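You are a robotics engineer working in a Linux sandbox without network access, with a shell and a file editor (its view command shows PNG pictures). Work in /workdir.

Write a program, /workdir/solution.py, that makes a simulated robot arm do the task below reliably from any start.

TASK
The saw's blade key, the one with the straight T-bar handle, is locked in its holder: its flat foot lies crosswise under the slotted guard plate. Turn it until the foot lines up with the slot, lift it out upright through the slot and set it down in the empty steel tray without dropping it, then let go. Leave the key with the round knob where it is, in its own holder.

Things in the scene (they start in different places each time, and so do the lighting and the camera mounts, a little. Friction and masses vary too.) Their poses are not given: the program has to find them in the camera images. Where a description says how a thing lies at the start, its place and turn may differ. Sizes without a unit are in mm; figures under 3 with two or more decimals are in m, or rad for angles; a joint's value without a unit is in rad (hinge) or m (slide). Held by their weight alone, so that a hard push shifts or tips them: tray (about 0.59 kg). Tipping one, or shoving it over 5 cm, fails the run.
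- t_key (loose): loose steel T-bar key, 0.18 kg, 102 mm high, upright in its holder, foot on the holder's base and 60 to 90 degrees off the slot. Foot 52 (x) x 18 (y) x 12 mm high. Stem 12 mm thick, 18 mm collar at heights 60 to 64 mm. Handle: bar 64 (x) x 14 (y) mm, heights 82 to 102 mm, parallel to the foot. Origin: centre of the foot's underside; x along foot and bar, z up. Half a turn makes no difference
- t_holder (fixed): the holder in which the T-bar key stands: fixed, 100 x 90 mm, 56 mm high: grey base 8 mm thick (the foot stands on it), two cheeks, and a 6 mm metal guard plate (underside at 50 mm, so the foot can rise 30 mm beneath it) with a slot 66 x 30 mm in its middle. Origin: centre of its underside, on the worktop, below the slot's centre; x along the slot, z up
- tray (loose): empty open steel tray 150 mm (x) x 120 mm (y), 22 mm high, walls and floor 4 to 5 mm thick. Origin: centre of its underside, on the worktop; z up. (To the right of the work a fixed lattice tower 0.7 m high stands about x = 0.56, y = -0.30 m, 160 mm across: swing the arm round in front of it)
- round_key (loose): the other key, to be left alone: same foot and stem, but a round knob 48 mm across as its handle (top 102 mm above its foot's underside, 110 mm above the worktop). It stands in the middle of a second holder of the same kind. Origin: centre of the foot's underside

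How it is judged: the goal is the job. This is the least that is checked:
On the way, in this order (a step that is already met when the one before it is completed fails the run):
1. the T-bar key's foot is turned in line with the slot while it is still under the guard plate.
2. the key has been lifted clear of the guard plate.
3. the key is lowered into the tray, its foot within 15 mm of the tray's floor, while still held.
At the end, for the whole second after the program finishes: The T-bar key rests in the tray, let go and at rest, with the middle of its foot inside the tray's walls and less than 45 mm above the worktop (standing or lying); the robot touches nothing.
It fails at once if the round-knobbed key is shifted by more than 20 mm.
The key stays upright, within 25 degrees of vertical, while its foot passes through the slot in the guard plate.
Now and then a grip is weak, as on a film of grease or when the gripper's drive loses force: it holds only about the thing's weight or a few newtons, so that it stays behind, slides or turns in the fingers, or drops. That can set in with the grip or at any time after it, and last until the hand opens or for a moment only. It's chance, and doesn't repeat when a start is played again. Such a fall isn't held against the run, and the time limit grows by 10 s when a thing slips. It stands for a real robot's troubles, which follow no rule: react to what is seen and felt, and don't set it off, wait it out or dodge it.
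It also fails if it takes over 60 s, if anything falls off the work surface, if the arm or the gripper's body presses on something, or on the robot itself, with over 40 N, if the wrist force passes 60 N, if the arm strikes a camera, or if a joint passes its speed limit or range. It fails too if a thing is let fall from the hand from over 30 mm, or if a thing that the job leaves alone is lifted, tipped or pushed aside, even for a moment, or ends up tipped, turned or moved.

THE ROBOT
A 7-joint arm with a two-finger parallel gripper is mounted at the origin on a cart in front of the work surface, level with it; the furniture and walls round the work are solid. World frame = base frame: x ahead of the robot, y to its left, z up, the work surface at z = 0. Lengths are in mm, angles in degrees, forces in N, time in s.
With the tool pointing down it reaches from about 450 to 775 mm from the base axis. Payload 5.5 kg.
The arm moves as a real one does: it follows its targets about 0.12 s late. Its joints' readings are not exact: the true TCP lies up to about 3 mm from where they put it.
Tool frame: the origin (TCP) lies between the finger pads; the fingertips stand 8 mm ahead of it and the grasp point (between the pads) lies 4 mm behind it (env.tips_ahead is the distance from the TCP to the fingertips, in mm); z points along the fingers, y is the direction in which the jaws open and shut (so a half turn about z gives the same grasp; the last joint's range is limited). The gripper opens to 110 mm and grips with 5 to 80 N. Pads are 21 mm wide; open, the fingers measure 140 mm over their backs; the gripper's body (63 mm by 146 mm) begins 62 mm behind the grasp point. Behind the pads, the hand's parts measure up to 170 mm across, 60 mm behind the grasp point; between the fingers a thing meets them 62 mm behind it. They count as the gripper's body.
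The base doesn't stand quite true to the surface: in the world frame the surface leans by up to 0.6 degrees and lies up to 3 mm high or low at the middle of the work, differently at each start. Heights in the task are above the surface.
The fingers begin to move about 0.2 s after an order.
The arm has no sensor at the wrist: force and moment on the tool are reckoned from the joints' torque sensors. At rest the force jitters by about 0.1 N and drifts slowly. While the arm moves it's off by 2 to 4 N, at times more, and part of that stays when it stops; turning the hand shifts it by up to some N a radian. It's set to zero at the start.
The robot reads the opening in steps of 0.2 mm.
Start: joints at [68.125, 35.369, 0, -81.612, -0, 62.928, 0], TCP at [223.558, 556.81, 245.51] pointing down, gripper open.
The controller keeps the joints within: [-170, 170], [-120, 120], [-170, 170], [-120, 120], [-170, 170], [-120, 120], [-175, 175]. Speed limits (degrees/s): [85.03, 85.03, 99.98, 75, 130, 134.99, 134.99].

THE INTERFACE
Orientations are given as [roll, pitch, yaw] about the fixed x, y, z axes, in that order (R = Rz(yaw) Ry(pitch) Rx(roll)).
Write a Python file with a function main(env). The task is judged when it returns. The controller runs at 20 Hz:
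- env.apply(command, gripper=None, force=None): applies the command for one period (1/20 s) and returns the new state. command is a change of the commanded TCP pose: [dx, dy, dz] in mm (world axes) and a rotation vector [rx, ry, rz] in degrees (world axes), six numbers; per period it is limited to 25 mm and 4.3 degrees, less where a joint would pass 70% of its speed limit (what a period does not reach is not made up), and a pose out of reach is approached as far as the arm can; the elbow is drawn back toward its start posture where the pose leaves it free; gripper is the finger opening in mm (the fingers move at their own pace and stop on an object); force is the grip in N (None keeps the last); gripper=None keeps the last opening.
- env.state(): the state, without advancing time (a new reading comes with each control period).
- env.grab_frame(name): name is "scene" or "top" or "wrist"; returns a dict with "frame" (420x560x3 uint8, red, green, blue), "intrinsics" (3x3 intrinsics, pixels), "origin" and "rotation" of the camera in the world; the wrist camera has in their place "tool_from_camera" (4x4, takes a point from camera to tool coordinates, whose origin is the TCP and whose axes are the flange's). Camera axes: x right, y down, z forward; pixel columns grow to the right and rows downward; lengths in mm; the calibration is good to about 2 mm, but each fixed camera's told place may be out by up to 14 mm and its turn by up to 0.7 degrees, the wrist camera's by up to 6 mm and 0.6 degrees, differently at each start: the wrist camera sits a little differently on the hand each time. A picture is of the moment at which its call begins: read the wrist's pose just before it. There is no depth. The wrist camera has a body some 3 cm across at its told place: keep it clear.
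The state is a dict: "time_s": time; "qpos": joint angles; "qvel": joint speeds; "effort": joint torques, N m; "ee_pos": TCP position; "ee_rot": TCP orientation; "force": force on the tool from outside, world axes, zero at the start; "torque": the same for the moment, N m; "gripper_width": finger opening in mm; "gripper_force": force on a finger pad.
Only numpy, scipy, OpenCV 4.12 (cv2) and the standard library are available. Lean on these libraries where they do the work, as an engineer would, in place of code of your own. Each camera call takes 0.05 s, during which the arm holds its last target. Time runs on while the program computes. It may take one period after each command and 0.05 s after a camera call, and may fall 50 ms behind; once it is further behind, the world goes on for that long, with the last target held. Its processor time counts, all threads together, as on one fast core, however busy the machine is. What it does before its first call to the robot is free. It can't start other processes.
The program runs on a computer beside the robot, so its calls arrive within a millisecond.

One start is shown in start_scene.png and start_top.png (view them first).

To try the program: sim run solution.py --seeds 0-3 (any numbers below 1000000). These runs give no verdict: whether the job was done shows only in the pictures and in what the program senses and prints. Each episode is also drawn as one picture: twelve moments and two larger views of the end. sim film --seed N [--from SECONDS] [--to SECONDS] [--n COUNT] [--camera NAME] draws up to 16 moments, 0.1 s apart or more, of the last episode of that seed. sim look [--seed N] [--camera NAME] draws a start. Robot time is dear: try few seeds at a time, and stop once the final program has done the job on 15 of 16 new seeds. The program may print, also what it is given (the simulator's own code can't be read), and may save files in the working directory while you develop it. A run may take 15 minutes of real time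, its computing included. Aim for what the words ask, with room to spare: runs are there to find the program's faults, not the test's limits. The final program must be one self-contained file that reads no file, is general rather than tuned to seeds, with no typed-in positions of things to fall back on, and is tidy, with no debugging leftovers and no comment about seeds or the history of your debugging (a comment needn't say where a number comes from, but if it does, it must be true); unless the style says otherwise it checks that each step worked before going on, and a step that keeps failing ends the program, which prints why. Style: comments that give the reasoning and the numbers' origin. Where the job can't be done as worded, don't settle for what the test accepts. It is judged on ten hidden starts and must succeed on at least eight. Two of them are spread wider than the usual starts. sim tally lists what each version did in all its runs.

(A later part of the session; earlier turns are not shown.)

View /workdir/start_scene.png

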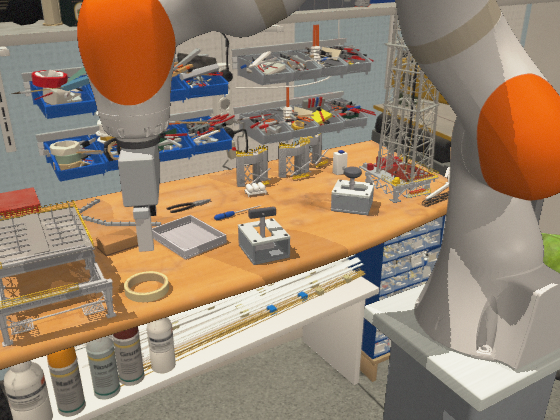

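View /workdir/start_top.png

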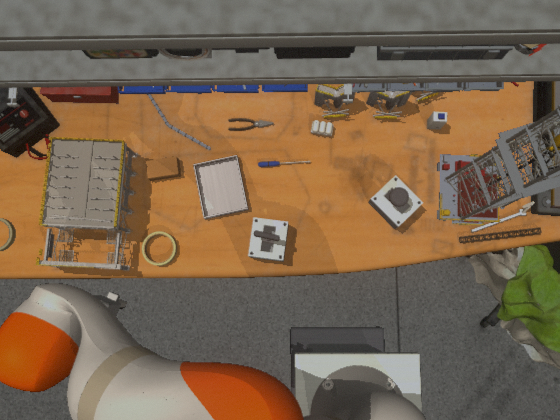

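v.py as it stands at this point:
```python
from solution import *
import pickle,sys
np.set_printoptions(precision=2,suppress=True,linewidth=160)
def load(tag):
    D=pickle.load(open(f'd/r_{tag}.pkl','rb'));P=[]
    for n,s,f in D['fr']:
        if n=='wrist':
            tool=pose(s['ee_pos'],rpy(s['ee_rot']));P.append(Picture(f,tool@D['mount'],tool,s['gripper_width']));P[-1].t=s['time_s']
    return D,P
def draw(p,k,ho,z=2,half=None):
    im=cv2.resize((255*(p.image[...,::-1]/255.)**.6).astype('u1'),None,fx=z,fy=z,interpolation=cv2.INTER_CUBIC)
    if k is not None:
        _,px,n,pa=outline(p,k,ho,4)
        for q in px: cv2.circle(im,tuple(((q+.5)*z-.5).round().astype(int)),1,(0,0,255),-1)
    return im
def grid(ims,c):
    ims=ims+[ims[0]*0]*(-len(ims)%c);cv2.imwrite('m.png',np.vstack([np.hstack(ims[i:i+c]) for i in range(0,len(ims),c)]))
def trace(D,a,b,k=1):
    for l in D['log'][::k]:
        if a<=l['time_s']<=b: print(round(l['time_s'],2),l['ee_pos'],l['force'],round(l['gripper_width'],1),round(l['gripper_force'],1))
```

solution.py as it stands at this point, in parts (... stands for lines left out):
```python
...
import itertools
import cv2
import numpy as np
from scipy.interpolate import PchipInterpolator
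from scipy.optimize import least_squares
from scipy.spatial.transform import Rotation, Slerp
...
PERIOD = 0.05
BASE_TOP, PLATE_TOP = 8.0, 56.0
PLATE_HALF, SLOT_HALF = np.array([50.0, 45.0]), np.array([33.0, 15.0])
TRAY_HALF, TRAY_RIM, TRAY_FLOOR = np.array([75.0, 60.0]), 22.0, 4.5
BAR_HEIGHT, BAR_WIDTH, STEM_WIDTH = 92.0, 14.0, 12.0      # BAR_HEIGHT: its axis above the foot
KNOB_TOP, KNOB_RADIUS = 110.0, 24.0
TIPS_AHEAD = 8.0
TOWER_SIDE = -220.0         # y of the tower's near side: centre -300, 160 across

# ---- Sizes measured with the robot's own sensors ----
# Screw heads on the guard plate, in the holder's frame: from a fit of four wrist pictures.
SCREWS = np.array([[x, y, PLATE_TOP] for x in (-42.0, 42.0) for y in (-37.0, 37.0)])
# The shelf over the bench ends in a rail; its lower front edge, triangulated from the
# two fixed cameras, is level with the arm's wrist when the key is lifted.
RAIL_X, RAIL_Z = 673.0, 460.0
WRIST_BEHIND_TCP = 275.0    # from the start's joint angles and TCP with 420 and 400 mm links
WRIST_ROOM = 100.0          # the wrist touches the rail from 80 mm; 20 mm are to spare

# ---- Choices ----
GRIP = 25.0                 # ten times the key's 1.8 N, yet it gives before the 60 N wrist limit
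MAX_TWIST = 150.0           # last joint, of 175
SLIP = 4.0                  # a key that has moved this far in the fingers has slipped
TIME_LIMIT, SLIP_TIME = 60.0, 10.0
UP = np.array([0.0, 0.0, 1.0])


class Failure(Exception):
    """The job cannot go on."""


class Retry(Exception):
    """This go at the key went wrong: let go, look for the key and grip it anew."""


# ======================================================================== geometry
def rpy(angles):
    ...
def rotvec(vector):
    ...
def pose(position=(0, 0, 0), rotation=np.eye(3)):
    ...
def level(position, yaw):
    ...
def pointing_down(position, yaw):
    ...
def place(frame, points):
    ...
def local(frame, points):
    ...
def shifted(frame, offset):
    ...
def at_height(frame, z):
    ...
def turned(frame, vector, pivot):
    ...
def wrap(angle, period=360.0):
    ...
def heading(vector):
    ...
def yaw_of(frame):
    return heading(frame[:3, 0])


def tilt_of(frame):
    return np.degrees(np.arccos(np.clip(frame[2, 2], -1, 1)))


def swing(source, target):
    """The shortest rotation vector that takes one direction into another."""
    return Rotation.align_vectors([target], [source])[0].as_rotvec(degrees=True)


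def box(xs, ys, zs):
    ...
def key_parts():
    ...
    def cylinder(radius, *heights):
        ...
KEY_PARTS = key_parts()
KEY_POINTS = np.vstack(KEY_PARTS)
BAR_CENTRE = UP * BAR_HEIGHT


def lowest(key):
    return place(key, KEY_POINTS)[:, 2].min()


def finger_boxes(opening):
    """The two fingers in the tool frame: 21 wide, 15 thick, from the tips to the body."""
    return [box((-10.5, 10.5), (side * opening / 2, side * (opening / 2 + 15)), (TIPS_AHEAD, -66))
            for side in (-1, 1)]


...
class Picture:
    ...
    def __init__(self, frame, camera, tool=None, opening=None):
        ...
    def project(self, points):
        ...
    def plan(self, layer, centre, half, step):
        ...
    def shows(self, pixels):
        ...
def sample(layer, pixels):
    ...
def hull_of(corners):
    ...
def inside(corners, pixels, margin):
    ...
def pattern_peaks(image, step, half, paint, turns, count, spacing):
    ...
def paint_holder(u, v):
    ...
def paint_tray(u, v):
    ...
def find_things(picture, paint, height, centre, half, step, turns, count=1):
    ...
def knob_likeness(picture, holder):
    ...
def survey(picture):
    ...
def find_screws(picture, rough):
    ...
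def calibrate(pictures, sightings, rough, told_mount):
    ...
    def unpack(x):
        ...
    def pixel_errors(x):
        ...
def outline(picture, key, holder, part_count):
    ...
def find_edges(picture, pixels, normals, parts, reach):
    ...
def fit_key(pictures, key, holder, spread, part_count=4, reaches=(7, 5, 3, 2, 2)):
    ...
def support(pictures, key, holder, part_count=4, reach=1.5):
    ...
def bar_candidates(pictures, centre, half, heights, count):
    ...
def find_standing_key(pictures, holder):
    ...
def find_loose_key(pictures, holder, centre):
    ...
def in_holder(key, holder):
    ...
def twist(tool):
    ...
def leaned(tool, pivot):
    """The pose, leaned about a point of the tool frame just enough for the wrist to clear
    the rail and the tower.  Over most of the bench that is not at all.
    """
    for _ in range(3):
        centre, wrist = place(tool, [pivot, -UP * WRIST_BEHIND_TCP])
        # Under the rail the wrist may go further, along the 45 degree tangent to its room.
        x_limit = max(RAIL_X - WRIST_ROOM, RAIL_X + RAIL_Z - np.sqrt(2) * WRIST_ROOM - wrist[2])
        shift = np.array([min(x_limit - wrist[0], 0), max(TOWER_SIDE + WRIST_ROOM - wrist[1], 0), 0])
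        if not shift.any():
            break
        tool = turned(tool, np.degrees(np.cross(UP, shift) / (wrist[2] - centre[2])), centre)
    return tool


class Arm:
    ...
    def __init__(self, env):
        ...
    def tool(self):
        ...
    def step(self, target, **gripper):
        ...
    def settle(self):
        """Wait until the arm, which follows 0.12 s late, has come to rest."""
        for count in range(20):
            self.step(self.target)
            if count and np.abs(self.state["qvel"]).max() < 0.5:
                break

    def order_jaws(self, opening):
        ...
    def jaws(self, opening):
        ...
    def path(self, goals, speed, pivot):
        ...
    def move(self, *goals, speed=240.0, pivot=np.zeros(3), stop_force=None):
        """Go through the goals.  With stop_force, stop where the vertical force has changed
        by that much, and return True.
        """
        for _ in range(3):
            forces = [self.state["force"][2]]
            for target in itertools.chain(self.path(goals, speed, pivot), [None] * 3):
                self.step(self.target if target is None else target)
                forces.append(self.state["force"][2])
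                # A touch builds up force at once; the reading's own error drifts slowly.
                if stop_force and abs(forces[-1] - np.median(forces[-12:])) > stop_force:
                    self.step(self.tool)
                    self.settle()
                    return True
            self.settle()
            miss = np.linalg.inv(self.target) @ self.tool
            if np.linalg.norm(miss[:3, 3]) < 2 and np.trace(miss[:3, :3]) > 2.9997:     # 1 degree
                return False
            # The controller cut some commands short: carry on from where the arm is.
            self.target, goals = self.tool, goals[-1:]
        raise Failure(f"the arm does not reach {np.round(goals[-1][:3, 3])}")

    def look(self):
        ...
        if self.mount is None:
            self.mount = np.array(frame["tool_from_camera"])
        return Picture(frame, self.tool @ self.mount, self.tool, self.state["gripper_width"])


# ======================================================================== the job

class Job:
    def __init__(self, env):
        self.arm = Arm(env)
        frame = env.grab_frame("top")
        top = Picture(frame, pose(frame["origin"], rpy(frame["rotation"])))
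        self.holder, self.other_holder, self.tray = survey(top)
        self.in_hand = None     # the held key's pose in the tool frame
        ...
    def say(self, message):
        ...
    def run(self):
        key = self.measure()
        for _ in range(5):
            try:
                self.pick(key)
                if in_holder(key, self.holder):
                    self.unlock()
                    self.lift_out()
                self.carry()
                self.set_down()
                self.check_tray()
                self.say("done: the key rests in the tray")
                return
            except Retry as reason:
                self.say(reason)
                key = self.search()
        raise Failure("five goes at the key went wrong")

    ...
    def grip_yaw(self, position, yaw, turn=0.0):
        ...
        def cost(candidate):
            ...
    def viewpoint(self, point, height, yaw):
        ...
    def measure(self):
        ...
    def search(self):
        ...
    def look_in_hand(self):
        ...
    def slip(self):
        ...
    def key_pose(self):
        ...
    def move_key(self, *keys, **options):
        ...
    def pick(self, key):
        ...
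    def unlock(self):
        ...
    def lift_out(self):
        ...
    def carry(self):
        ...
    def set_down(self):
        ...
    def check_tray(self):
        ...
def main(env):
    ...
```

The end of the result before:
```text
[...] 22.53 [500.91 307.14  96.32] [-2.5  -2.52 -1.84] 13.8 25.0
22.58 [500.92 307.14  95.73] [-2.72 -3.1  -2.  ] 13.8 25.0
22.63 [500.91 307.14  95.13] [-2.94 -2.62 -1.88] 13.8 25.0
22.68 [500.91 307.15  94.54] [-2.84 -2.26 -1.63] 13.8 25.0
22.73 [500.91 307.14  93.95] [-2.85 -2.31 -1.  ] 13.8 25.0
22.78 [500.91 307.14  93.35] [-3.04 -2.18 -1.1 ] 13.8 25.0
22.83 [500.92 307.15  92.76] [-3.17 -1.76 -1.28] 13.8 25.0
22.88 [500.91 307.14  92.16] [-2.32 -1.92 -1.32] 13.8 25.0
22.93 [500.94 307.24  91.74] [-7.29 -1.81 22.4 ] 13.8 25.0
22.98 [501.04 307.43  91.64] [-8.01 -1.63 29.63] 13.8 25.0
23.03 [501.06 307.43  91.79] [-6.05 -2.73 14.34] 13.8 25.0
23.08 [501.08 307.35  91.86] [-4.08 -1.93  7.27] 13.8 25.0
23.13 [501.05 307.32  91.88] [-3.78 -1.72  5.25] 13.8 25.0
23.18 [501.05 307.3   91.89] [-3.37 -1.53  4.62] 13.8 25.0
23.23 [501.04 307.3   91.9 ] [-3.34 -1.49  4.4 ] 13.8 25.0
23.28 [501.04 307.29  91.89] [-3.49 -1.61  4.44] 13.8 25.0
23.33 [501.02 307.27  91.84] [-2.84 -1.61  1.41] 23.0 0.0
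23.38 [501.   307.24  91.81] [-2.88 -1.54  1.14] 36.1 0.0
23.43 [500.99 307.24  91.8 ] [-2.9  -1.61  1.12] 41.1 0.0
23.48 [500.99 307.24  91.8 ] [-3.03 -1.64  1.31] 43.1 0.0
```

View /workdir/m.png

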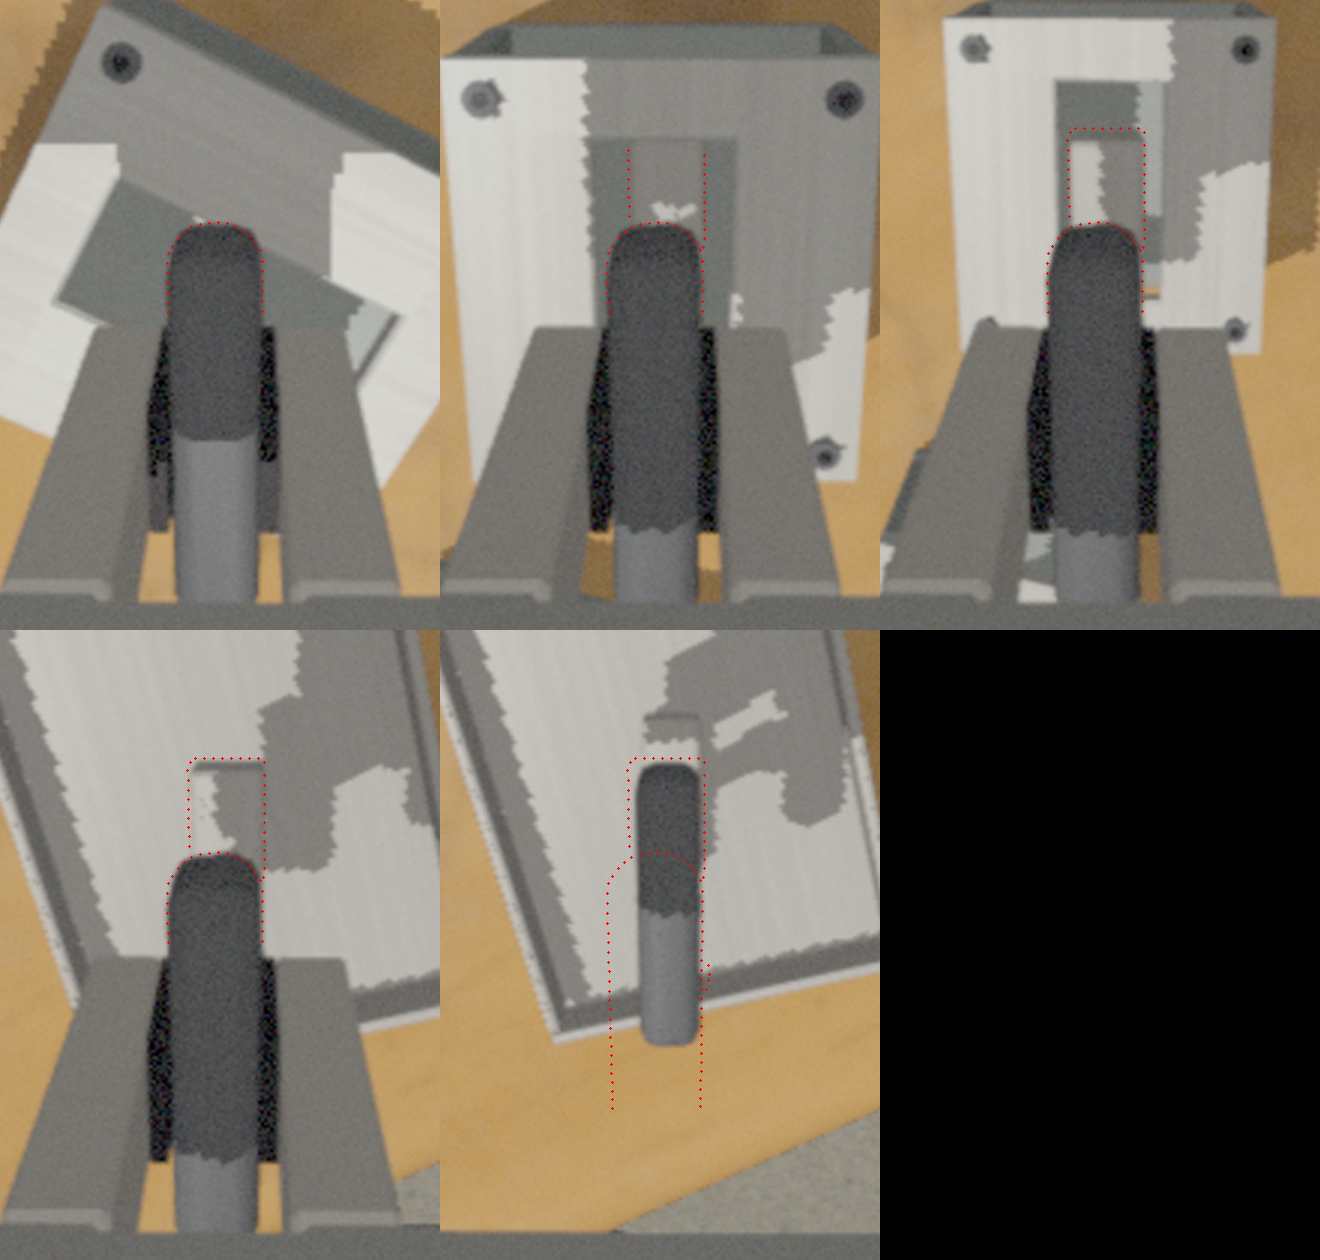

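```bash
cd /workdir; python3 - <<'E'
s=open('solution.py').read()
a=s.index('# ---- Choices');b=s.index('class Failure')
s=s[:a]+'''# ---- Choices ----
GRIP = 18.0                 # ten times the key's weight, yet it slides before the wrist bears 60 N
TOUCH_SPEED = 9.0           # mm/s; the arm is stiff: a touch at 12 mm/s was seen to reach 30 N
MAX_TWIST = 150.0           # last joint, of 175
CLEARANCE = 25.0            # under a carried key: it can sink about 20 mm and still be held
SLIP = 4.0                  # a key that has sunk this far in the fingers is slipping
GOES = 4                    # more would not fit into the time allowed
UP = np.array([0.0, 0.0, 1.0])


'''+s[b:]
s=s.replace('''WRIST_ROOM =''','''SHOULDER = np.array([0.0, 0.0, 360.0])
MIN_REACH = 420.0           # shoulder to wrist; the elbow's 120 degree stop comes at 410
WRIST_ROOM =''')
s=s.replace('''WRIST_BEHIND_TCP = 275.0    # from the start's joint angles and TCP with 420 and 400 mm links
SHOULDER = np.array([0.0, 0.0, 360.0])
''','''# Shoulder and wrist: these, with links of 420 and 400 mm, reproduce the TCP from the joint angles.
SHOULDER, WRIST_BEHIND_TCP = np.array([0.0, 0.0, 360.0]), 275.0
''')
s=s.replace('''    the rail and the tower.  Over''','''    the rail and the tower and to stay within the elbow's reach.  Over''').replace('''just enough for the wrist to clear
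    the rail and the tower and to stay within the elbow's reach.  Over most of the bench that is not at all.''','''just enough for the wrist to clear
    the rail and the tower and to stay in reach.  Over most of the bench that is not at all.''')
s=s.replace('''        if not shift.any():''','''        reach = np.linalg.norm(wrist - SHOULDER)
        shift[:2] += wrist[:2] / reach * max(MIN_REACH - reach, 0)
        if not shift.any():''')
s=s.replace('''        for count in range(20):
            self.step(self.target)
            if count and np.abs(self.state["qvel"]).max() < 0.5:
                break
''','''        for _ in range(20):
            before = self.tool
            self.step(self.target)
            distance, angle = difference(before, self.tool)
            if distance < 0.1 and angle < 0.05:
                break
''')
s=s.replace('''            miss = np.linalg.inv(self.target) @ self.tool
            if np.linalg.norm(miss[:3, 3]) < 2 and np.trace(miss[:3, :3]) > 2.9997:     # 1 degree
''','''            distance, angle = difference(self.target, self.tool)
            if distance < 2 and angle < 1:
''')
s=s.replace('''def swing(''','''def difference(first, second):
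    """Distance and angle between two poses."""
    turn = Rotation.from_matrix(first[:3, :3].T @ second[:3, :3])
    return np.linalg.norm(first[:3, 3] - second[:3, 3]), np.degrees(turn.magnitude())


def swing(''')
s=s.replace('''def finger_boxes''','''def upright(key):
    """Whether the key is nearer to standing than to lying."""
    return tilt_of(key) < 50


def righting(key):
    """Rotation vector to the nearest attitude in which the key rests: standing, flat on
    its side or, only if it is close to that, on the ends of its bar and foot.
    """
    axis = key[:3, 2 if upright(key) else 1 if abs(key[2, 1]) > 0.8 * abs(key[2, 0]) else 0]
    return swing(axis * np.sign(axis[2]), UP)


def finger_boxes''')
a=s.index('class Job:')
s=s[:a]+'''def in_tray(key, tray):
    foot = local(tray, place(key, UP * 6))
    return bool((np.abs(foot[:2]) < TRAY_HALF - 5).all() and foot[2] < 45)


def hand_points(opening):
    """Points on the fingers, the gripper's body and the camera, in the tool frame."""
    fingers = box((-10.5, 0, 10.5), np.outer((-1, 1), opening / 2 + np.array([0, 7.5, 15])).ravel(),
                  np.linspace(TIPS_AHEAD, -62, 8))
    body = box((-32, 0, 32), np.linspace(-85, 85, 9), (-64, -100))
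    return np.vstack([fingers, body, box((-92, -62), (-20, 20), (-114,))])


class Job:
    def __init__(self, env):
        self.arm = Arm(env)
        frame = env.grab_frame("top")
        top = Picture(frame, pose(frame["origin"], rpy(frame["rotation"])))
        self.holder, self.other_holder, self.tray = survey(top)
        self.in_hand = None         # the held key's pose in the tool frame
        self.bar_end = None         # where the bar's end was seen just after gripping

    def say(self, message):
        print(f"{self.arm.state['time_s']:5.1f} s  {message}")

    def run(self):
        key = self.measure()
        for _ in range(GOES):
            try:
                self.pick(key)
                if in_holder(key, self.holder):
                    self.unlock()
                    self.lift_out()
                else:
                    self.lift_loose()
                self.carry()
                key = self.check_key(self.set_down())
                if in_tray(key, self.tray):
                    self.say("done: the key rests in the tray")
                    return
                self.say("the key did not stay in the tray")
            except Retry as reason:
                # A key that fell into the tray has not been set down: it too is picked up.
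                self.say(reason)
                self.let_go()
                key = self.search()
        raise Failure(f"{GOES} goes at the key went wrong")

    # ---- where to put the hand

    def yaw_cost(self, position, yaw, turn=0.0):
        """How awkward a hand yaw is at a place, with a further turn to come there."""
        first = twist(pointing_down(position, yaw))
        overrun = max(abs(first), abs(first - turn)) - MAX_TWIST
        # The camera's body juts out 92 mm along the tool's -x.
        camera_y = position[1] - 92 * np.sin(np.radians(yaw + np.linspace(0, turn, 5))).max()
        return (abs(first - twist(self.arm.target)) + 100 * max(overrun, 0)
                + 5 * max(TOWER_SIDE + 30 - camera_y, 0))

    def grip_yaw(self, position, yaw, turn=0.0):
        """The better of the two hand yaws that give the same grip."""
        return min((yaw, yaw + 180), key=lambda option: self.yaw_cost(position, option, turn))

    def room(self, grip, opening):
        """The hand's least distance from the holders, the knob, the tray's walls and the tower,
        at a grip and on the way to it.
        """
        boxes = [(holder, UP * PLATE_TOP / 2, (*PLATE_HALF, PLATE_TOP / 2))
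                 for holder in (self.holder, self.other_holder)]
        # The other holder is known from the top camera only, so its knob gets 10 mm more.
        boxes.append((self.other_holder, UP * 0, (KNOB_RADIUS + 10, KNOB_RADIUS + 10, KNOB_TOP)))
        for side in (-1, 1):
            boxes.append((self.tray, (side * (TRAY_HALF[0] - 2.5), 0, 0), (2.5, TRAY_HALF[1], TRAY_RIM)))
            boxes.append((self.tray, (0, side * (TRAY_HALF[1] - 2.5), 0), (TRAY_HALF[0], 2.5, TRAY_RIM)))
        points = np.vstack([place(grip, hand_points(opening) - UP * back) for back in (0, 20, 40)])
        gaps = [(np.abs(local(frame, points) - centre) - half).max(axis=1).min()
                for frame, centre, half in boxes]
        return min(*gaps, points[:, 1].min() - TOWER_SIDE)

    def loose_grip(self, key, opening):
        """The tool pose for a key that is out of its holder: on the bar if it stands, on the
        stem if it lies.
        """
        to_rest = righting(key)
        rest = rotvec(to_rest) @ key[:3, :3]
        # The hand takes up half of a marked tilt now, and the other half on setting down.
        lean = rotvec(-to_rest / 2 * (np.linalg.norm(to_rest) > 15))
        if upright(key):
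            along, heights, depth, rolls = rest[:, 0], [BAR_HEIGHT], 6, [0]
        else:   # the bare stem nearest the key's middle, with the tips just past its axis
            along, heights, depth, rolls = rest[:, 2], [44, 34, 26], 3 - TIPS_AHEAD, [0, -15, 15]
        options = []
        for height, roll, pitch in itertools.product(heights, rolls, (0, -20, 20)):
            spot = place(key, UP * height)
            yaw = self.grip_yaw(spot, heading(along))
            rotation = lean @ rotvec(along * roll) @ rpy([180, pitch, yaw])
            grip = pose(spot + rotation[:, 2] * depth, rotation)
            room = self.room(grip, opening)
            merit = min(room, 5) - 0.05 * (abs(roll) + abs(pitch) + heights[0] - height)
            options.append((merit, room, grip))
        _, room, grip = max(options, key=lambda option: option[0])
        if room < 0 or tilt_of(key) > 140:
            raise Failure("the key has fallen so that the hand cannot get at it")
        return grip

    # ---- looking

    def look_from(self, point, height, yaw, speed=240.0):
        """A wrist picture from above a point, or from as near as the furniture allows."""
        above = [min(point[0], RAIL_X - WRIST_ROOM), max(point[1], TOWER_SIDE + WRIST_ROOM), height]
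        self.arm.move(pointing_down(above, yaw), speed=speed)
        return self.arm.look()

    def measure(self):
        """Measure the holder, the camera's mounting and the key from above the holder."""
        arm = self.arm
        for _ in range(2):
            rough = self.holder
            picture = self.look_from(rough[:3, 3], 170, self.grip_yaw(rough[:3, 3], yaw_of(rough)), 330)
            holder, screws = find_screws(picture, rough)
            key = find_standing_key([picture], holder)
            if key is not None:
                break
            self.say("no T-bar key in this holder: trying the other")
            self.holder, self.other_holder = self.other_holder, self.holder
        else:
            raise Failure("the wrist camera finds the T-bar key in neither holder")

        # The second picture is taken at the gripping yaw, 60 to 90 degrees from the first;
        # more are taken only if those two leave doubt.
        pictures, sightings = [picture], [screws]
        yaw = self.grip_yaw(key[:3, 3], yaw_of(key), wrap(yaw_of(holder) - yaw_of(key), 180))
        untwist = np.sign(twist(pointing_down(key[:3, 3], yaw)))
        for height, turn in ((145, 0), (170, 45), (155, 135)):
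            pictures.append(self.look_from(holder[:3, 3], height, yaw + untwist * turn))
            holder, screws = find_screws(pictures[-1], holder)
            sightings.append(screws)
            if sum(map(bool, sightings)) < 2 or sum(map(len, sightings)) < 5:
                continue
            self.holder, mount, error = calibrate(pictures, sightings, holder, arm.mount)
            key = find_standing_key(pictures, self.holder)
            if error < 0.5 and key is not None:
                break
        else:
            raise Failure("the wrist pictures of the holder and the key do not agree")
        arm.mount = mount
        # The top camera's error is much the same all over the bench.
        correction = self.holder[:3, 3] - rough[:3, 3]
        self.tray = shifted(self.tray, correction)
        self.other_holder = shifted(self.other_holder, correction)
        self.say(f"holder at {np.round(self.holder[:3, 3])}, key "
                 f"{wrap(yaw_of(key) - yaw_of(self.holder), 180):.0f} degrees off the slot")
        return key

    def update_tray(self, picture):
        """Take the tray's pose from a wrist picture, if the hand is above it."""
        if np.linalg.norm((picture.tool - self.tray)[:2, 3]) < 100:
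            turns = yaw_of(self.tray) + np.arange(-9, 10, 3.0)
            found = find_things(picture, paint_tray, self.tray[2, 3] + TRAY_RIM, self.tray[:3, 3], 130, 2.5, turns)
            if found and difference(found[0], self.tray)[0] < 30:
                self.tray = at_height(found[0], self.tray[2, 3])

    def search(self):
        """Find the key from pairs of viewpoints, first above where the hand lost it."""
        arm = self.arm
        arm.order_jaws(110)         # out of the camera's way
        for centre in (arm.tool[:3, 3], self.tray[:3, 3], self.holder[:3, 3]):
            yaw, untwist = yaw_of(arm.target), np.copysign(1, twist(arm.target))
            pictures = [self.look_from(centre, 190, yaw)]
            self.update_tray(pictures[0])
            for turn in (50, 100):
                pictures.append(self.look_from(centre, 190, yaw + untwist * turn))
                key = find_standing_key(pictures, self.holder)
                if key is None:
                    key = find_loose_key(pictures, self.holder, centre)
                if key is not None:
                    self.say(f"key found at {np.round(key[:3, 3])}, {tilt_of(key):.0f} degrees from upright")
                    return key
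        raise Failure("the key is nowhere to be seen")

    def check_key(self, expected):
        """The key's pose after it was let go."""
        picture = self.arm.look()
        self.update_tray(picture)
        key = fit_key([picture], expected, self.holder, (3, 3, 3, 1, 1, 1))
        return key if support([picture], key, self.holder)[0] > 0.6 else self.search()

    def see_bar_end(self):
        """Where the dark bar ends in the wrist picture, as the depth by which the key would
        have sunk in the fingers; None if that cannot be told.
        """
        picture = self.arm.look()
        depths = np.arange(-10, 30, 0.5)
        ends = place(self.in_hand, box((-32, 32), (-2, 0, 2), [BAR_HEIGHT - 7.5]))
        end = ends[ends[:, 0] < 0]              # the camera sits on the tool's -x side
        points = place(picture.tool, end + depths[:, None, None] * UP)
        light = sample(picture.light, picture.project(points)).mean(axis=1)
        last_dark = np.flatnonzero(light < light.min() + 0.25)[-1]
        return depths[last_dark] if last_dark < len(depths) - 4 else None

    def sinking(self):
        """How far a key held by its bar has sunk in the fingers since it was gripped."""
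        now = None if self.bar_end is None else self.see_bar_end()
        return 0.0 if now is None else max(now - self.bar_end, 0.0)

    # ---- handling

    def held_key(self):
        return self.arm.target @ self.in_hand

    def move_key(self, *keys, **options):
        """Move the held key through these poses, its foot following the path."""
        from_key = np.linalg.inv(self.in_hand)
        return self.arm.move(*(key @ from_key for key in keys), pivot=self.in_hand[:3, 3], **options)

    def pick(self, key):
        """Grip the key and work out how it sits in the hand."""
        arm = self.arm
        by_bar = upright(key)
        thickness, opening = (BAR_WIDTH, 44) if by_bar else (STEM_WIDTH, 30)
        if in_holder(key, self.holder):
            bar = place(key, BAR_CENTRE)
            yaw = self.grip_yaw(bar, yaw_of(key), wrap(yaw_of(self.holder) - yaw_of(key), 180))
            grip = pointing_down(bar - UP * 6, yaw)     # the pads cover the bar's whole height
        else:
            grip = self.loose_grip(key, opening)
        ahead = grip[:3, 2]
        above = shifted(grip, -38 * ahead)
        arm.order_jaws(opening)
        # Travel and turn with the fingertips higher than the keys.
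        arm.move(at_height(above, max(above[2, 3], self.holder[2, 3] + KNOB_TOP + 22)), above)
        if arm.move(grip if by_bar else shifted(grip, -9 * ahead), speed=50, stop_force=10):
            raise Retry("the fingers met something on the way to the key")
        # A lying stem is only 8 mm above what it lies on, so the fingertips feel for that.
        if not by_bar and arm.move(shifted(grip, 8 * ahead), speed=TOUCH_SPEED, stop_force=4):
            arm.move(shifted(arm.target, UP * 1.5))
        width = arm.jaws(0)
        if not thickness - 2 < width < thickness + 9:   # a bar caught askew is up to 22 wide
            raise Retry(f"the fingers closed to {width:.1f} mm, which is not the key")
        arm.held = thickness

        # The pads centre the key between them, and square its bar or its stem to them.
        seen = np.linalg.inv(arm.tool) @ key
        spot = place(seen, BAR_CENTRE) if by_bar else place(seen, UP * local(seen, np.zeros(3))[2])
        axis = seen[:3, 1 if by_bar else 2]
        squared = axis * ((0, 1, 0) if by_bar else (1, 0, 1))
        self.in_hand = shifted(turned(seen, swing(axis, squared), spot), spot * (0, -1, 0))
        self.bar_end = self.see_bar_end() if by_bar else None
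        self.say(f"gripped, {width:.1f} mm wide")

    def unlock(self):
        """Raise the foot off the base, bring it under the slot's middle and turn it in line."""
        key = self.held_key()
        middle = place(self.holder, UP * (BASE_TOP + 10))       # of the 30 mm that it can rise
        aligned = yaw_of(key) + wrap(yaw_of(self.holder) - yaw_of(key), 180)
        if self.move_key(at_height(key, middle[2]), level(middle, yaw_of(key)), level(middle, aligned),
                         speed=60, stop_force=12):
            self.put_back("the key jammed while it was turned")
        if self.sinking() > SLIP:
            self.put_back("the key stayed behind in the holder")
        self.say("turned in line with the slot")

    def lift_out(self):
        clear = level(place(self.holder, UP * (PLATE_TOP + CLEARANCE)), yaw_of(self.held_key()))
        if self.move_key(clear, speed=60, stop_force=10):
            self.put_back("the foot caught under the guard plate")
        if self.sinking() > SLIP:
            self.put_back("the key is slipping in the fingers")
        self.say("lifted out")

    def put_back(self, reason):
        """Stand the key on the holder's base again, where it can be let go without a fall."""
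        key = self.held_key()
        self.lower(level(key[:3, 3], yaw_of(key)), self.holder[2, 3] + BASE_TOP, 4)
        raise Retry(reason)

    def lift_loose(self):
        if self.move_key(shifted(self.held_key(), UP * CLEARANCE), speed=50, stop_force=10):
            raise Retry("the key is caught on something")

    def carry(self):
        """Bring the key, ready to be set down, above the tray."""
        start = self.held_key()
        middle = place(start, UP * 51)
        key = turned(start, righting(start), middle)
        spot = self.tray[:3, 3].copy()
        # Stay off the tower, as far as the tray's size leaves a choice.
        spot[1] += np.clip(TOWER_SIDE + WRIST_ROOM + 15 - spot[1], 0, 20 if upright(key) else 8)
        # A standing key fits the tray at any yaw; a lying one goes lengthwise.
        turns = np.arange(-180, 180, 15) if upright(key) else \\
            yaw_of(self.tray) - heading(key[:3, 2]) + np.array([0, 180])
        hand_yaw = yaw_of(key @ np.linalg.inv(self.in_hand))
        turn = min(turns, key=lambda angle: self.yaw_cost(spot, hand_yaw + angle))
        key = shifted(turned(key, UP * turn, middle), spot - middle)

        # Stay as low as the way allows: over the round key only if the way passes near it.
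        way = np.linspace(middle, spot, 50) - self.other_holder[:3, 3]
        near = np.linalg.norm(way[:, :2], axis=1).min() < KNOB_RADIUS + (50 if upright(key) else 90)
        height = self.holder[2, 3] + (KNOB_TOP if near else PLATE_TOP) + CLEARANCE
        height = max(height, lowest(start))
        self.move_key(shifted(start, UP * (height - lowest(start))),
                      shifted(key, UP * (height - lowest(key))), speed=200)
        return key

    def lower(self, key, surface, doubt):
        """Lower the held key, in this attitude, until it is felt to touch a surface whose height
        is known to within the doubt.  Returns whether it was felt.
        """
        key = shifted(key, UP * (surface - lowest(key)))
        slow_from = shifted(key, UP * (doubt + self.sinking()))
        if lowest(slow_from) < lowest(self.held_key()) and self.move_key(slow_from, speed=70, stop_force=10):
            return True
        return self.move_key(shifted(key, -UP * doubt), speed=TOUCH_SPEED, stop_force=4)

    def set_down(self, key):
        """Lower the key onto the tray's floor and let go.  Returns where it should be."""
        floor = self.tray[2, 3] + TRAY_FLOOR
        # The bench may lean 0.6 degrees from the holder to here, and the TCP be 3 mm out.
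        doubt = 5 + 0.0105 * np.linalg.norm((self.tray - self.holder)[:2, 3])
        if self.lower(key, floor, doubt):
            self.say(f"touched down {lowest(self.held_key()) - floor:+.1f} mm from where expected")
        else:
            # Past any height the floor can have: the key is down, and slides in a weak grip.
            self.say("no touch felt down to below the floor's height")
        self.let_go()
        self.arm.jaws(110)          # out of the camera's way
        return shifted(key, UP * (floor - lowest(key)))

    def let_go(self):
        """Open the fingers and draw them back until their tips are above the keys' height."""
        arm = self.arm
        arm.jaws(max(arm.state["gripper_width"], 32))
        back = shifted(arm.target, -45 * arm.target[:3, 2])
        arm.move(back, at_height(back, max(back[2, 3], self.holder[2, 3] + KNOB_TOP + 35)), speed=150)


def main(env):
    try:
        Job(env).run()
    except Failure as reason:
        print("stopped:", reason)
'''
s=s.replace('''                self.carry()
                key = self.check_key(self.set_down())''','''                key = self.check_key(self.set_down(self.carry()))''')
s=s.replace('''        """Bring the key, ready to be set down, above the tray."""''','''        """Bring the key above the tray.  Returns its pose for setting down, height aside."""''')
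open('solution.py','w').write(s)
E
cat >> harness.py <<'E'
_sk=Job.see_bar_end
def sk(self):
    r=_sk(self);print('      bar end',r);return r
Job.see_bar_end=sk
_ut=Job.update_tray
def ut(self,p):
    a=self.tray;_ut(self,p);print('      tray',a[:3,3],self.tray[:3,3]-a[:3,3],round(yaw_of(self.tray)-yaw_of(a),1))
Job.update_tray=ut
E
cat solution.py harness.py > dev.py; sim run dev.py --seeds 0,1,4,6
```

```text
seed 0: stopped at 0.05 s: the program stopped with an error, or used up its computing time (0.05 s)
  peaks (forces smoothed over 0.04 s; joint_speed as a share of its limit): {'wrist_N': 0.01, 'joint_speed': 0.0}
  printed:
    Traceback (most recent call last):
      File "/workdir/dev.py", line 998, in main
        try: _main(r)
             ~~~~~^^^
      File "/workdir/dev.py", line 975, in main
        Job(env).run()
        ~~~~~~~~~~~~^^
      File "/workdir/dev.py", line 664, in run
        key = self.measure()
      File "/workdir/dev.py", line 755, in measure
        picture = self.look_from(rough[:3, 3], 170, self.grip_yaw(rough[:3, 3], yaw_of(rough)), 330)
      File "/workdir/dev.py", line 747, in look_from
        self.arm.move(pointing_down(above, yaw), speed=speed)
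        ~~~~~~~~~~~~~^^^^^^^^^^^^^^^^^^^^^^^^^^^^^^^^^^^^^^^^
      File "/workdir/dev.py", line 612, in move
        for target in itertools.chain(self.path(goals, speed, pivot), [None] * 3):
                      ~~~~~~~~~~~~~~~^^^^^^^^^^^^^^^^^^^^^^^^^^^^^^^^^^^^^^^^^^^^
      File "/workdir/dev.py", line 587, in path
        frames = [self.target] + [leaned(goal, pivot) for goal in goals]
                                  ~~~~~~^^^^^^^^^^^^^
      File "/workdir/dev.py", line 530, in leaned
        shift[:2] += wrist[:2] / reach * max(MIN_REACH - reach, 0)
    numpy._core._exceptions._UFuncOutputCastingError: Cannot cast ufunc 'add' output from dtype('float64') to dtype('int64') with casting rule 'same_kind'
    tag 34651
seed 1: stopped at 0.05 s: the program stopped with an error, or used up its computing time (0.05 s)
  peaks (forces smoothed over 0.04 s; joint_speed as a share of its limit): {'wrist_N': 0.01, 'joint_speed': 0.0}
  printed:
    Traceback (most recent call last):
      File "/workdir/dev.py", line 998, in main
        try: _main(r)
             ~~~~~^^^
      File "/workdir/dev.py", line 975, in main
        Job(env).run()
        ~~~~~~~~~~~~^^
      File "/workdir/dev.py", line 664, in run
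        key = self.measure()
      File "/workdir/dev.py", line 755, in measure
        picture = self.look_from(rough[:3, 3], 170, self.grip_yaw(rough[:3, 3], yaw_of(rough)), 330)
      File "/workdir/dev.py", line 747, in look_from
        self.arm.move(pointing_down(above, yaw), speed=speed)
        ~~~~~~~~~~~~~^^^^^^^^^^^^^^^^^^^^^^^^^^^^^^^^^^^^^^^^
      File "/workdir/dev.py", line 612, in move
        for target in itertools.chain(self.path(goals, speed, pivot), [None] * 3):
                      ~~~~~~~~~~~~~~~^^^^^^^^^^^^^^^^^^^^^^^^^^^^^^^^^^^^^^^^^^^^
      File "/workdir/dev.py", line 587, in path
        frames = [self.target] + [leaned(goal, pivot) for goal in goals]
                                  ~~~~~~^^^^^^^^^^^^^
      File "/workdir/dev.py", line 530, in leaned
        shift[:2] += wrist[:2] / reach * max(MIN_REACH - reach, 0)
    numpy._core._exceptions._UFuncOutputCastingError: Cannot cast ufunc 'add' output from dtype('float64') to dtype('int64') with casting rule 'same_kind'
    tag 35341
seed 4: stopped at 0.05 s: the program stopped with an error, or used up its computing time (0.05 s)
  peaks (forces smoothed over 0.04 s; joint_speed as a share of its limit): {'wrist_N': 0.01, 'joint_speed': 0.0}
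  printed:
    Traceback (most recent call last):
      File "/workdir/dev.py", line 998, in main
        try: _main(r)
             ~~~~~^^^
      File "/workdir/dev.py", line 975, in main
        Job(env).run()
        ~~~~~~~~~~~~^^
      File "/workdir/dev.py", line 664, in run
        key = self.measure()
      File "/workdir/dev.py", line 755, in measure
        picture = self.look_from(rough[:3, 3], 170, self.grip_yaw(rough[:3, 3], yaw_of(rough)), 330)
      File "/workdir/dev.py", line 747, in look_from
        self.arm.move(pointing_down(above, yaw), speed=speed)
        ~~~~~~~~~~~~~^^^^^^^^^^^^^^^^^^^^^^^^^^^^^^^^^^^^^^^^
      File "/workdir/dev.py", line 612, in move
        for target in itertools.chain(self.path(goals, speed, pivot), [None] * 3):
                      ~~~~~~~~~~~~~~~^^^^^^^^^^^^^^^^^^^^^^^^^^^^^^^^^^^^^^^^^^^^
      File "/workdir/dev.py", line 587, in path
        frames = [self.target] + [leaned(goal, pivot) for goal in goals]
                                  ~~~~~~^^^^^^^^^^^^^
      File "/workdir/dev.py", line 530, in leaned
        shift[:2] += wrist[:2] / reach * max(MIN_REACH - reach, 0)
    numpy._core._exceptions._UFuncOutputCastingError: Cannot cast ufunc 'add' output from dtype('float64') to dtype('int64') with casting rule 'same_kind'
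    tag 35928
seed 6: stopped at 0.05 s: the program stopped with an error, or used up its computing time (0.05 s)
  peaks (forces smoothed over 0.04 s; joint_speed as a share of its limit): {'wrist_N': 0.02, 'joint_speed': 0.0}
  printed:
    Traceback (most recent call last):
      File "/workdir/dev.py", line 998, in main
        try: _main(r)
             ~~~~~^^^
      File "/workdir/dev.py", line 975, in main
        Job(env).run()
        ~~~~~~~~~~~~^^
      File "/workdir/dev.py", line 664, in run
        key = self.measure()
      File "/workdir/dev.py", line 755, in measure
        picture = self.look_from(rough[:3, 3], 170, self.grip_yaw(rough[:3, 3], yaw_of(rough)), 330)
      File "/workdir/dev.py", line 747, in look_from
        self.arm.move(pointing_down(above, yaw), speed=speed)
        ~~~~~~~~~~~~~^^^^^^^^^^^^^^^^^^^^^^^^^^^^^^^^^^^^^^^^
      File "/workdir/dev.py", line 612, in move
        for target in itertools.chain(self.path(goals, speed, pivot), [None] * 3):
                      ~~~~~~~~~~~~~~~^^^^^^^^^^^^^^^^^^^^^^^^^^^^^^^^^^^^^^^^^^^^
      File "/workdir/dev.py", line 587, in path
        frames = [self.target] + [leaned(goal, pivot) for goal in goals]
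                                  ~~~~~~^^^^^^^^^^^^^
      File "/workdir/dev.py", line 530, in leaned
        shift[:2] += wrist[:2] / reach * max(MIN_REACH - reach, 0)
    numpy._core._exceptions._UFuncOutputCastingError: Cannot cast ufunc 'add' output from dtype('float64') to dtype('int64') with casting rule 'same_kind'
    tag 19049
4 run
```

```bash
cd /workdir; sed -i 's/max(TOWER_SIDE + WRIST_ROOM - wrist\[1\], 0), 0\])/max(TOWER_SIDE + WRIST_ROOM - wrist[1], 0), 0.0])/' solution.py; wc -l solution.py; grep -c "^def \|^class " solution.py; grep "^def \|^class " solution.py | sort | uniq -d; cat solution.py harness.py > dev.py; sim run dev.py --seeds 0
```

```text
977 solution.py
51
seed 0: ran (19.41 s, 1.16 s of it while the program computed)
  peaks (forces smoothed over 0.04 s; joint_speed as a share of its limit): {'wrist_N': 14.54, 'joint_speed': 0.54}
  printed:
      4.0 s  holder at [444. 367.   4.], key 47 degrees off the slot
          bar end -1.5
      6.5 s  gripped, 14.0 mm wide
          bar end -1.5
      8.7 s  turned in line with the slot
          bar end -1.5
     10.2 s  lifted out
          bar end -1.5
     15.8 s  touched down -2.6 mm from where expected
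          tray [463.66  26.94   3.92] [0. 0. 0.] 0.0
     18.0 s  done: the key rests in the tray
    tag 34651
seed 0 drawn, picture: /workdir/pics/film_9_0.png
1 run
```

```bash
cd /workdir; python3 - <<'E'
from v import *
D,P=load(34651)
k=find_standing_key(P[:2],D['holder']);print(local(D['holder'],k[:3,3]),yaw_of(k),yaw_of(D['holder']),support(P[:2],k,D['holder']))
print(len(P))
grid([draw(p,k if i<2 else None,D['holder'],1) for i,p in enumerate(P)]+[D['fr'][0][2]['frame'][...,::-1]],3)
p=P[-1];t=D['tray']
print(pattern_peaks(p.plan(p.blue,t[:3,3]+UP*22,130,2.5)[0],2.5,115,paint_tray,yaw_of(t)+np.arange(-9,10,3.),1,90))
E
```

View /workdir/m.png

```text
[2.44 1.52 8.09] 14.036932109953703 146.6437740619508 [0.92 0.34]
7
[(np.float32(0.5408002), (np.int64(52), np.int64(55)), np.float64(160.5))]
```

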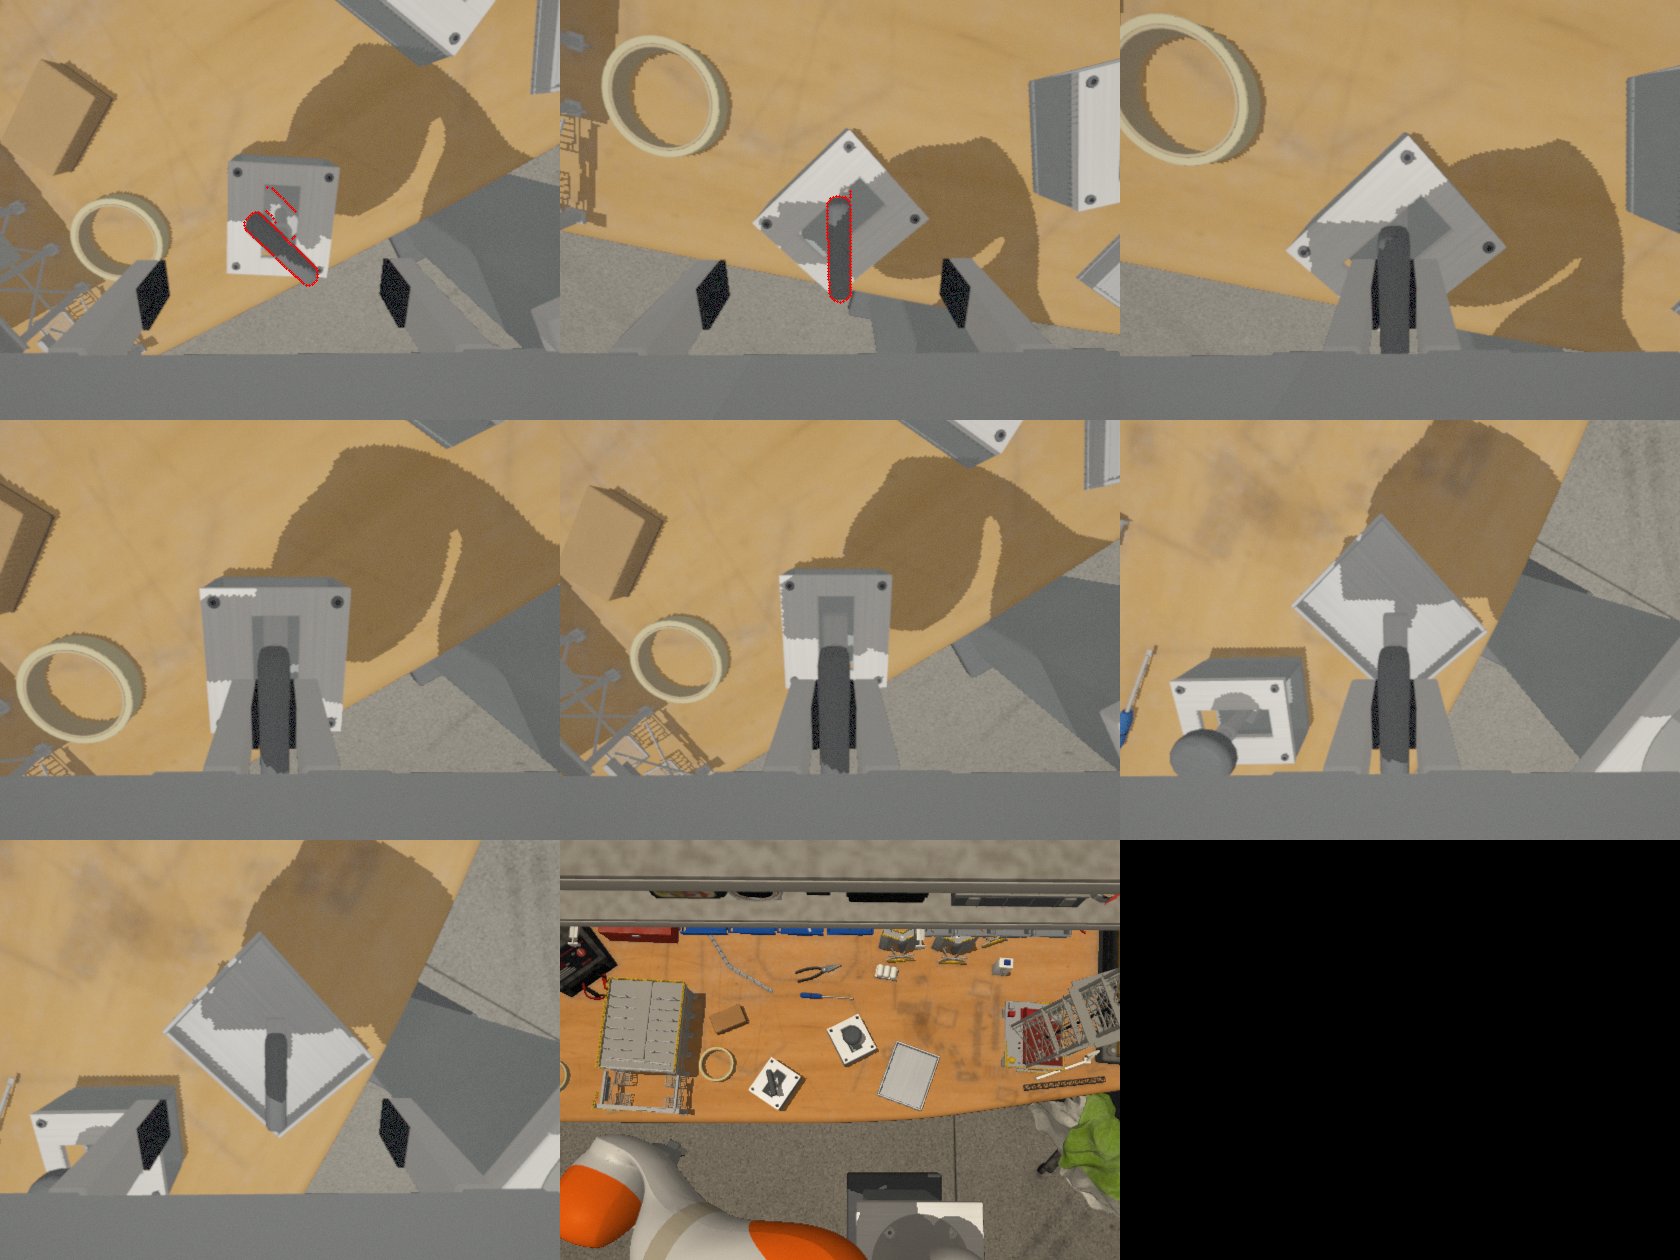

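```bash
cd /workdir; cat > t2.py <<'E'
from v import *
import glob
F=[pickle.load(open(n,'rb'))['fr'][0][2] for n in sorted(glob.glob('d/r_*.pkl'))]
f=pickle.load(open('d/p_top.pkl','rb'))
for n in ['pics/look_3.png','pics/look_5.png','start_top.png']: F.append(dict(f,frame=cv2.imread(n)[...,::-1].copy()))
for f in F:
    P=Picture(f,pose(f['origin'],rpy(f['rotation'])));o=[]
    for L in (P.blue,100*P.log[...,2],100*(P.log[...,2]-P.log[...,0]),100*(2*P.log[...,2]-P.log[...,0])):
        for paint,z,sz,n in((paint_holder,56,82,3),(paint_tray,22,115,2)):
            im,_=P.plan(L,np.array([500,150,z]),450,4.)
            o.append(np.array([x[0] for x in pattern_peaks(im,4.,sz,paint,np.arange(0,180,7.5),n,90)]))
    print(*o)
for tag in(34651,15175):
  D,P=load(tag);p=P[-1];t=D['tray']
  for L in (p.blue,100*p.log[...,2],100*(p.log[...,2]-p.log[...,0]),100*(2*p.log[...,2]-p.log[...,0])):
    print(pattern_peaks(p.plan(L,t[:3,3]+UP*22,130,2.5)[0],2.5,115,paint_tray,yaw_of(t)+np.arange(-9,10,3.),1,90))
E
python3 t2.py
cat > drop.py <<'E'
SUF='_drop'
_carry=Job.carry
ST={'t':None,'done':False}
def carry(self):
    if ST['t'] is None: ST['t']=len(self.arm.env.log)+DELAY
    return _carry(self)
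Job.carry=carry
def HOOK(r,k):
    if ST['t'] is not None:
        n=len(r.log)-ST['t']
        if n==0: return dict(gripper=20)
        if n==4: return dict(gripper=0)
E
(cat solution.py harness.py; echo DELAY=22; cat drop.py) > dev.py; sim run dev.py --seeds 1
```

```text
[0.78 0.77 0.48] [0.82 0.53] [0.77 0.75 0.47] [0.84 0.54] [0.58 0.56 0.51] [0.93 0.62] [0.75 0.7  0.47] [0.91 0.57]
[0.83 0.77 0.44] [0.92 0.53] [0.83 0.76 0.45] [0.93 0.56] [0.67 0.64 0.59] [0.95 0.6 ] [0.78 0.75 0.52] [0.94 0.56]
[0.81 0.8  0.44] [0.9  0.54] [0.81 0.8  0.45] [0.92 0.57] [0.55 0.53 0.53] [0.94 0.62] [0.77 0.77 0.51] [0.94 0.55]
[0.88 0.86 0.46] [0.84 0.56] [0.86 0.83 0.47] [0.86 0.6 ] [0.56 0.55 0.53] [0.9  0.59] [0.76 0.76 0.52] [0.92 0.57]
[0.86 0.78 0.44] [0.89 0.58] [0.86 0.76 0.44] [0.9  0.62] [0.67 0.64 0.52] [0.94 0.56] [0.8  0.74 0.47] [0.93 0.56]
[0.81 0.79 0.45] [0.89 0.57] [0.82 0.78 0.45] [0.91 0.59] [0.58 0.58 0.57] [0.96 0.66] [0.74 0.72 0.53] [0.95 0.58]
[0.89 0.83 0.48] [0.83 0.52] [0.88 0.82 0.47] [0.86 0.6 ] [0.69 0.68 0.51] [0.88 0.54] [0.83 0.78 0.46] [0.87 0.57]
[0.84 0.82 0.47] [0.78 0.51] [0.83 0.83 0.46] [0.81 0.53] [0.68 0.63 0.55] [0.91 0.57] [0.8  0.78 0.46] [0.87 0.52]
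[(np.float32(0.5408002), (np.int64(52), np.int64(55)), np.float64(160.5))]
[(np.float32(0.5772965), (np.int64(52), np.int64(55)), np.float64(160.5))]
[(np.float32(0.933439), (np.int64(51), np.int64(55)), np.float64(160.5))]
[(np.float32(0.8400421), (np.int64(51), np.int64(55)), np.float64(160.5))]
[(np.float32(0.5953866), (np.int64(52), np.int64(53)), np.float64(165.0))]
[(np.float32(0.61958456), (np.int64(52), np.int64(53)), np.float64(165.0))]
[(np.float32(0.95117116), (np.int64(51), np.int64(53)), np.float64(165.0))]
[(np.float32(0.8636229), (np.int64(51), np.int64(53)), np.float64(165.0))]
seed 1: ran (28.02 s, 4.62 s of it while the program computed)
  peaks (forces smoothed over 0.04 s; joint_speed as a share of its limit): {'wrist_N': 3.62, 'joint_speed': 0.54}
  printed:
      4.5 s  holder at [433.  73.   1.], key 20 degrees off the slot
          bar end -2.0
      7.1 s  gripped, 14.0 mm wide
          bar end -2.0
      8.3 s  turned in line with the slot
          bar end -1.5
      9.8 s  lifted out
     11.5 s  the key slid out of the fingers
          tray [ 512.94 -118.5     1.35] [ 0.  -2.5  0. ] 3.0
     14.8 s  key found at [457.  42.  10.], 0 degrees from upright
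     18.8 s  the fingers closed to 0.5 mm, which is not the key
          tray [ 512.94 -121.      1.35] [0. 0. 0.] 0.0
     25.0 s  key found at [394. 104.  53.], 115 degrees from upright
    stopped: the key has fallen so that the hand cannot get at it
    tag 35341
seed 1 drawn, picture: /workdir/pics/film_10_1.png
1 run
```

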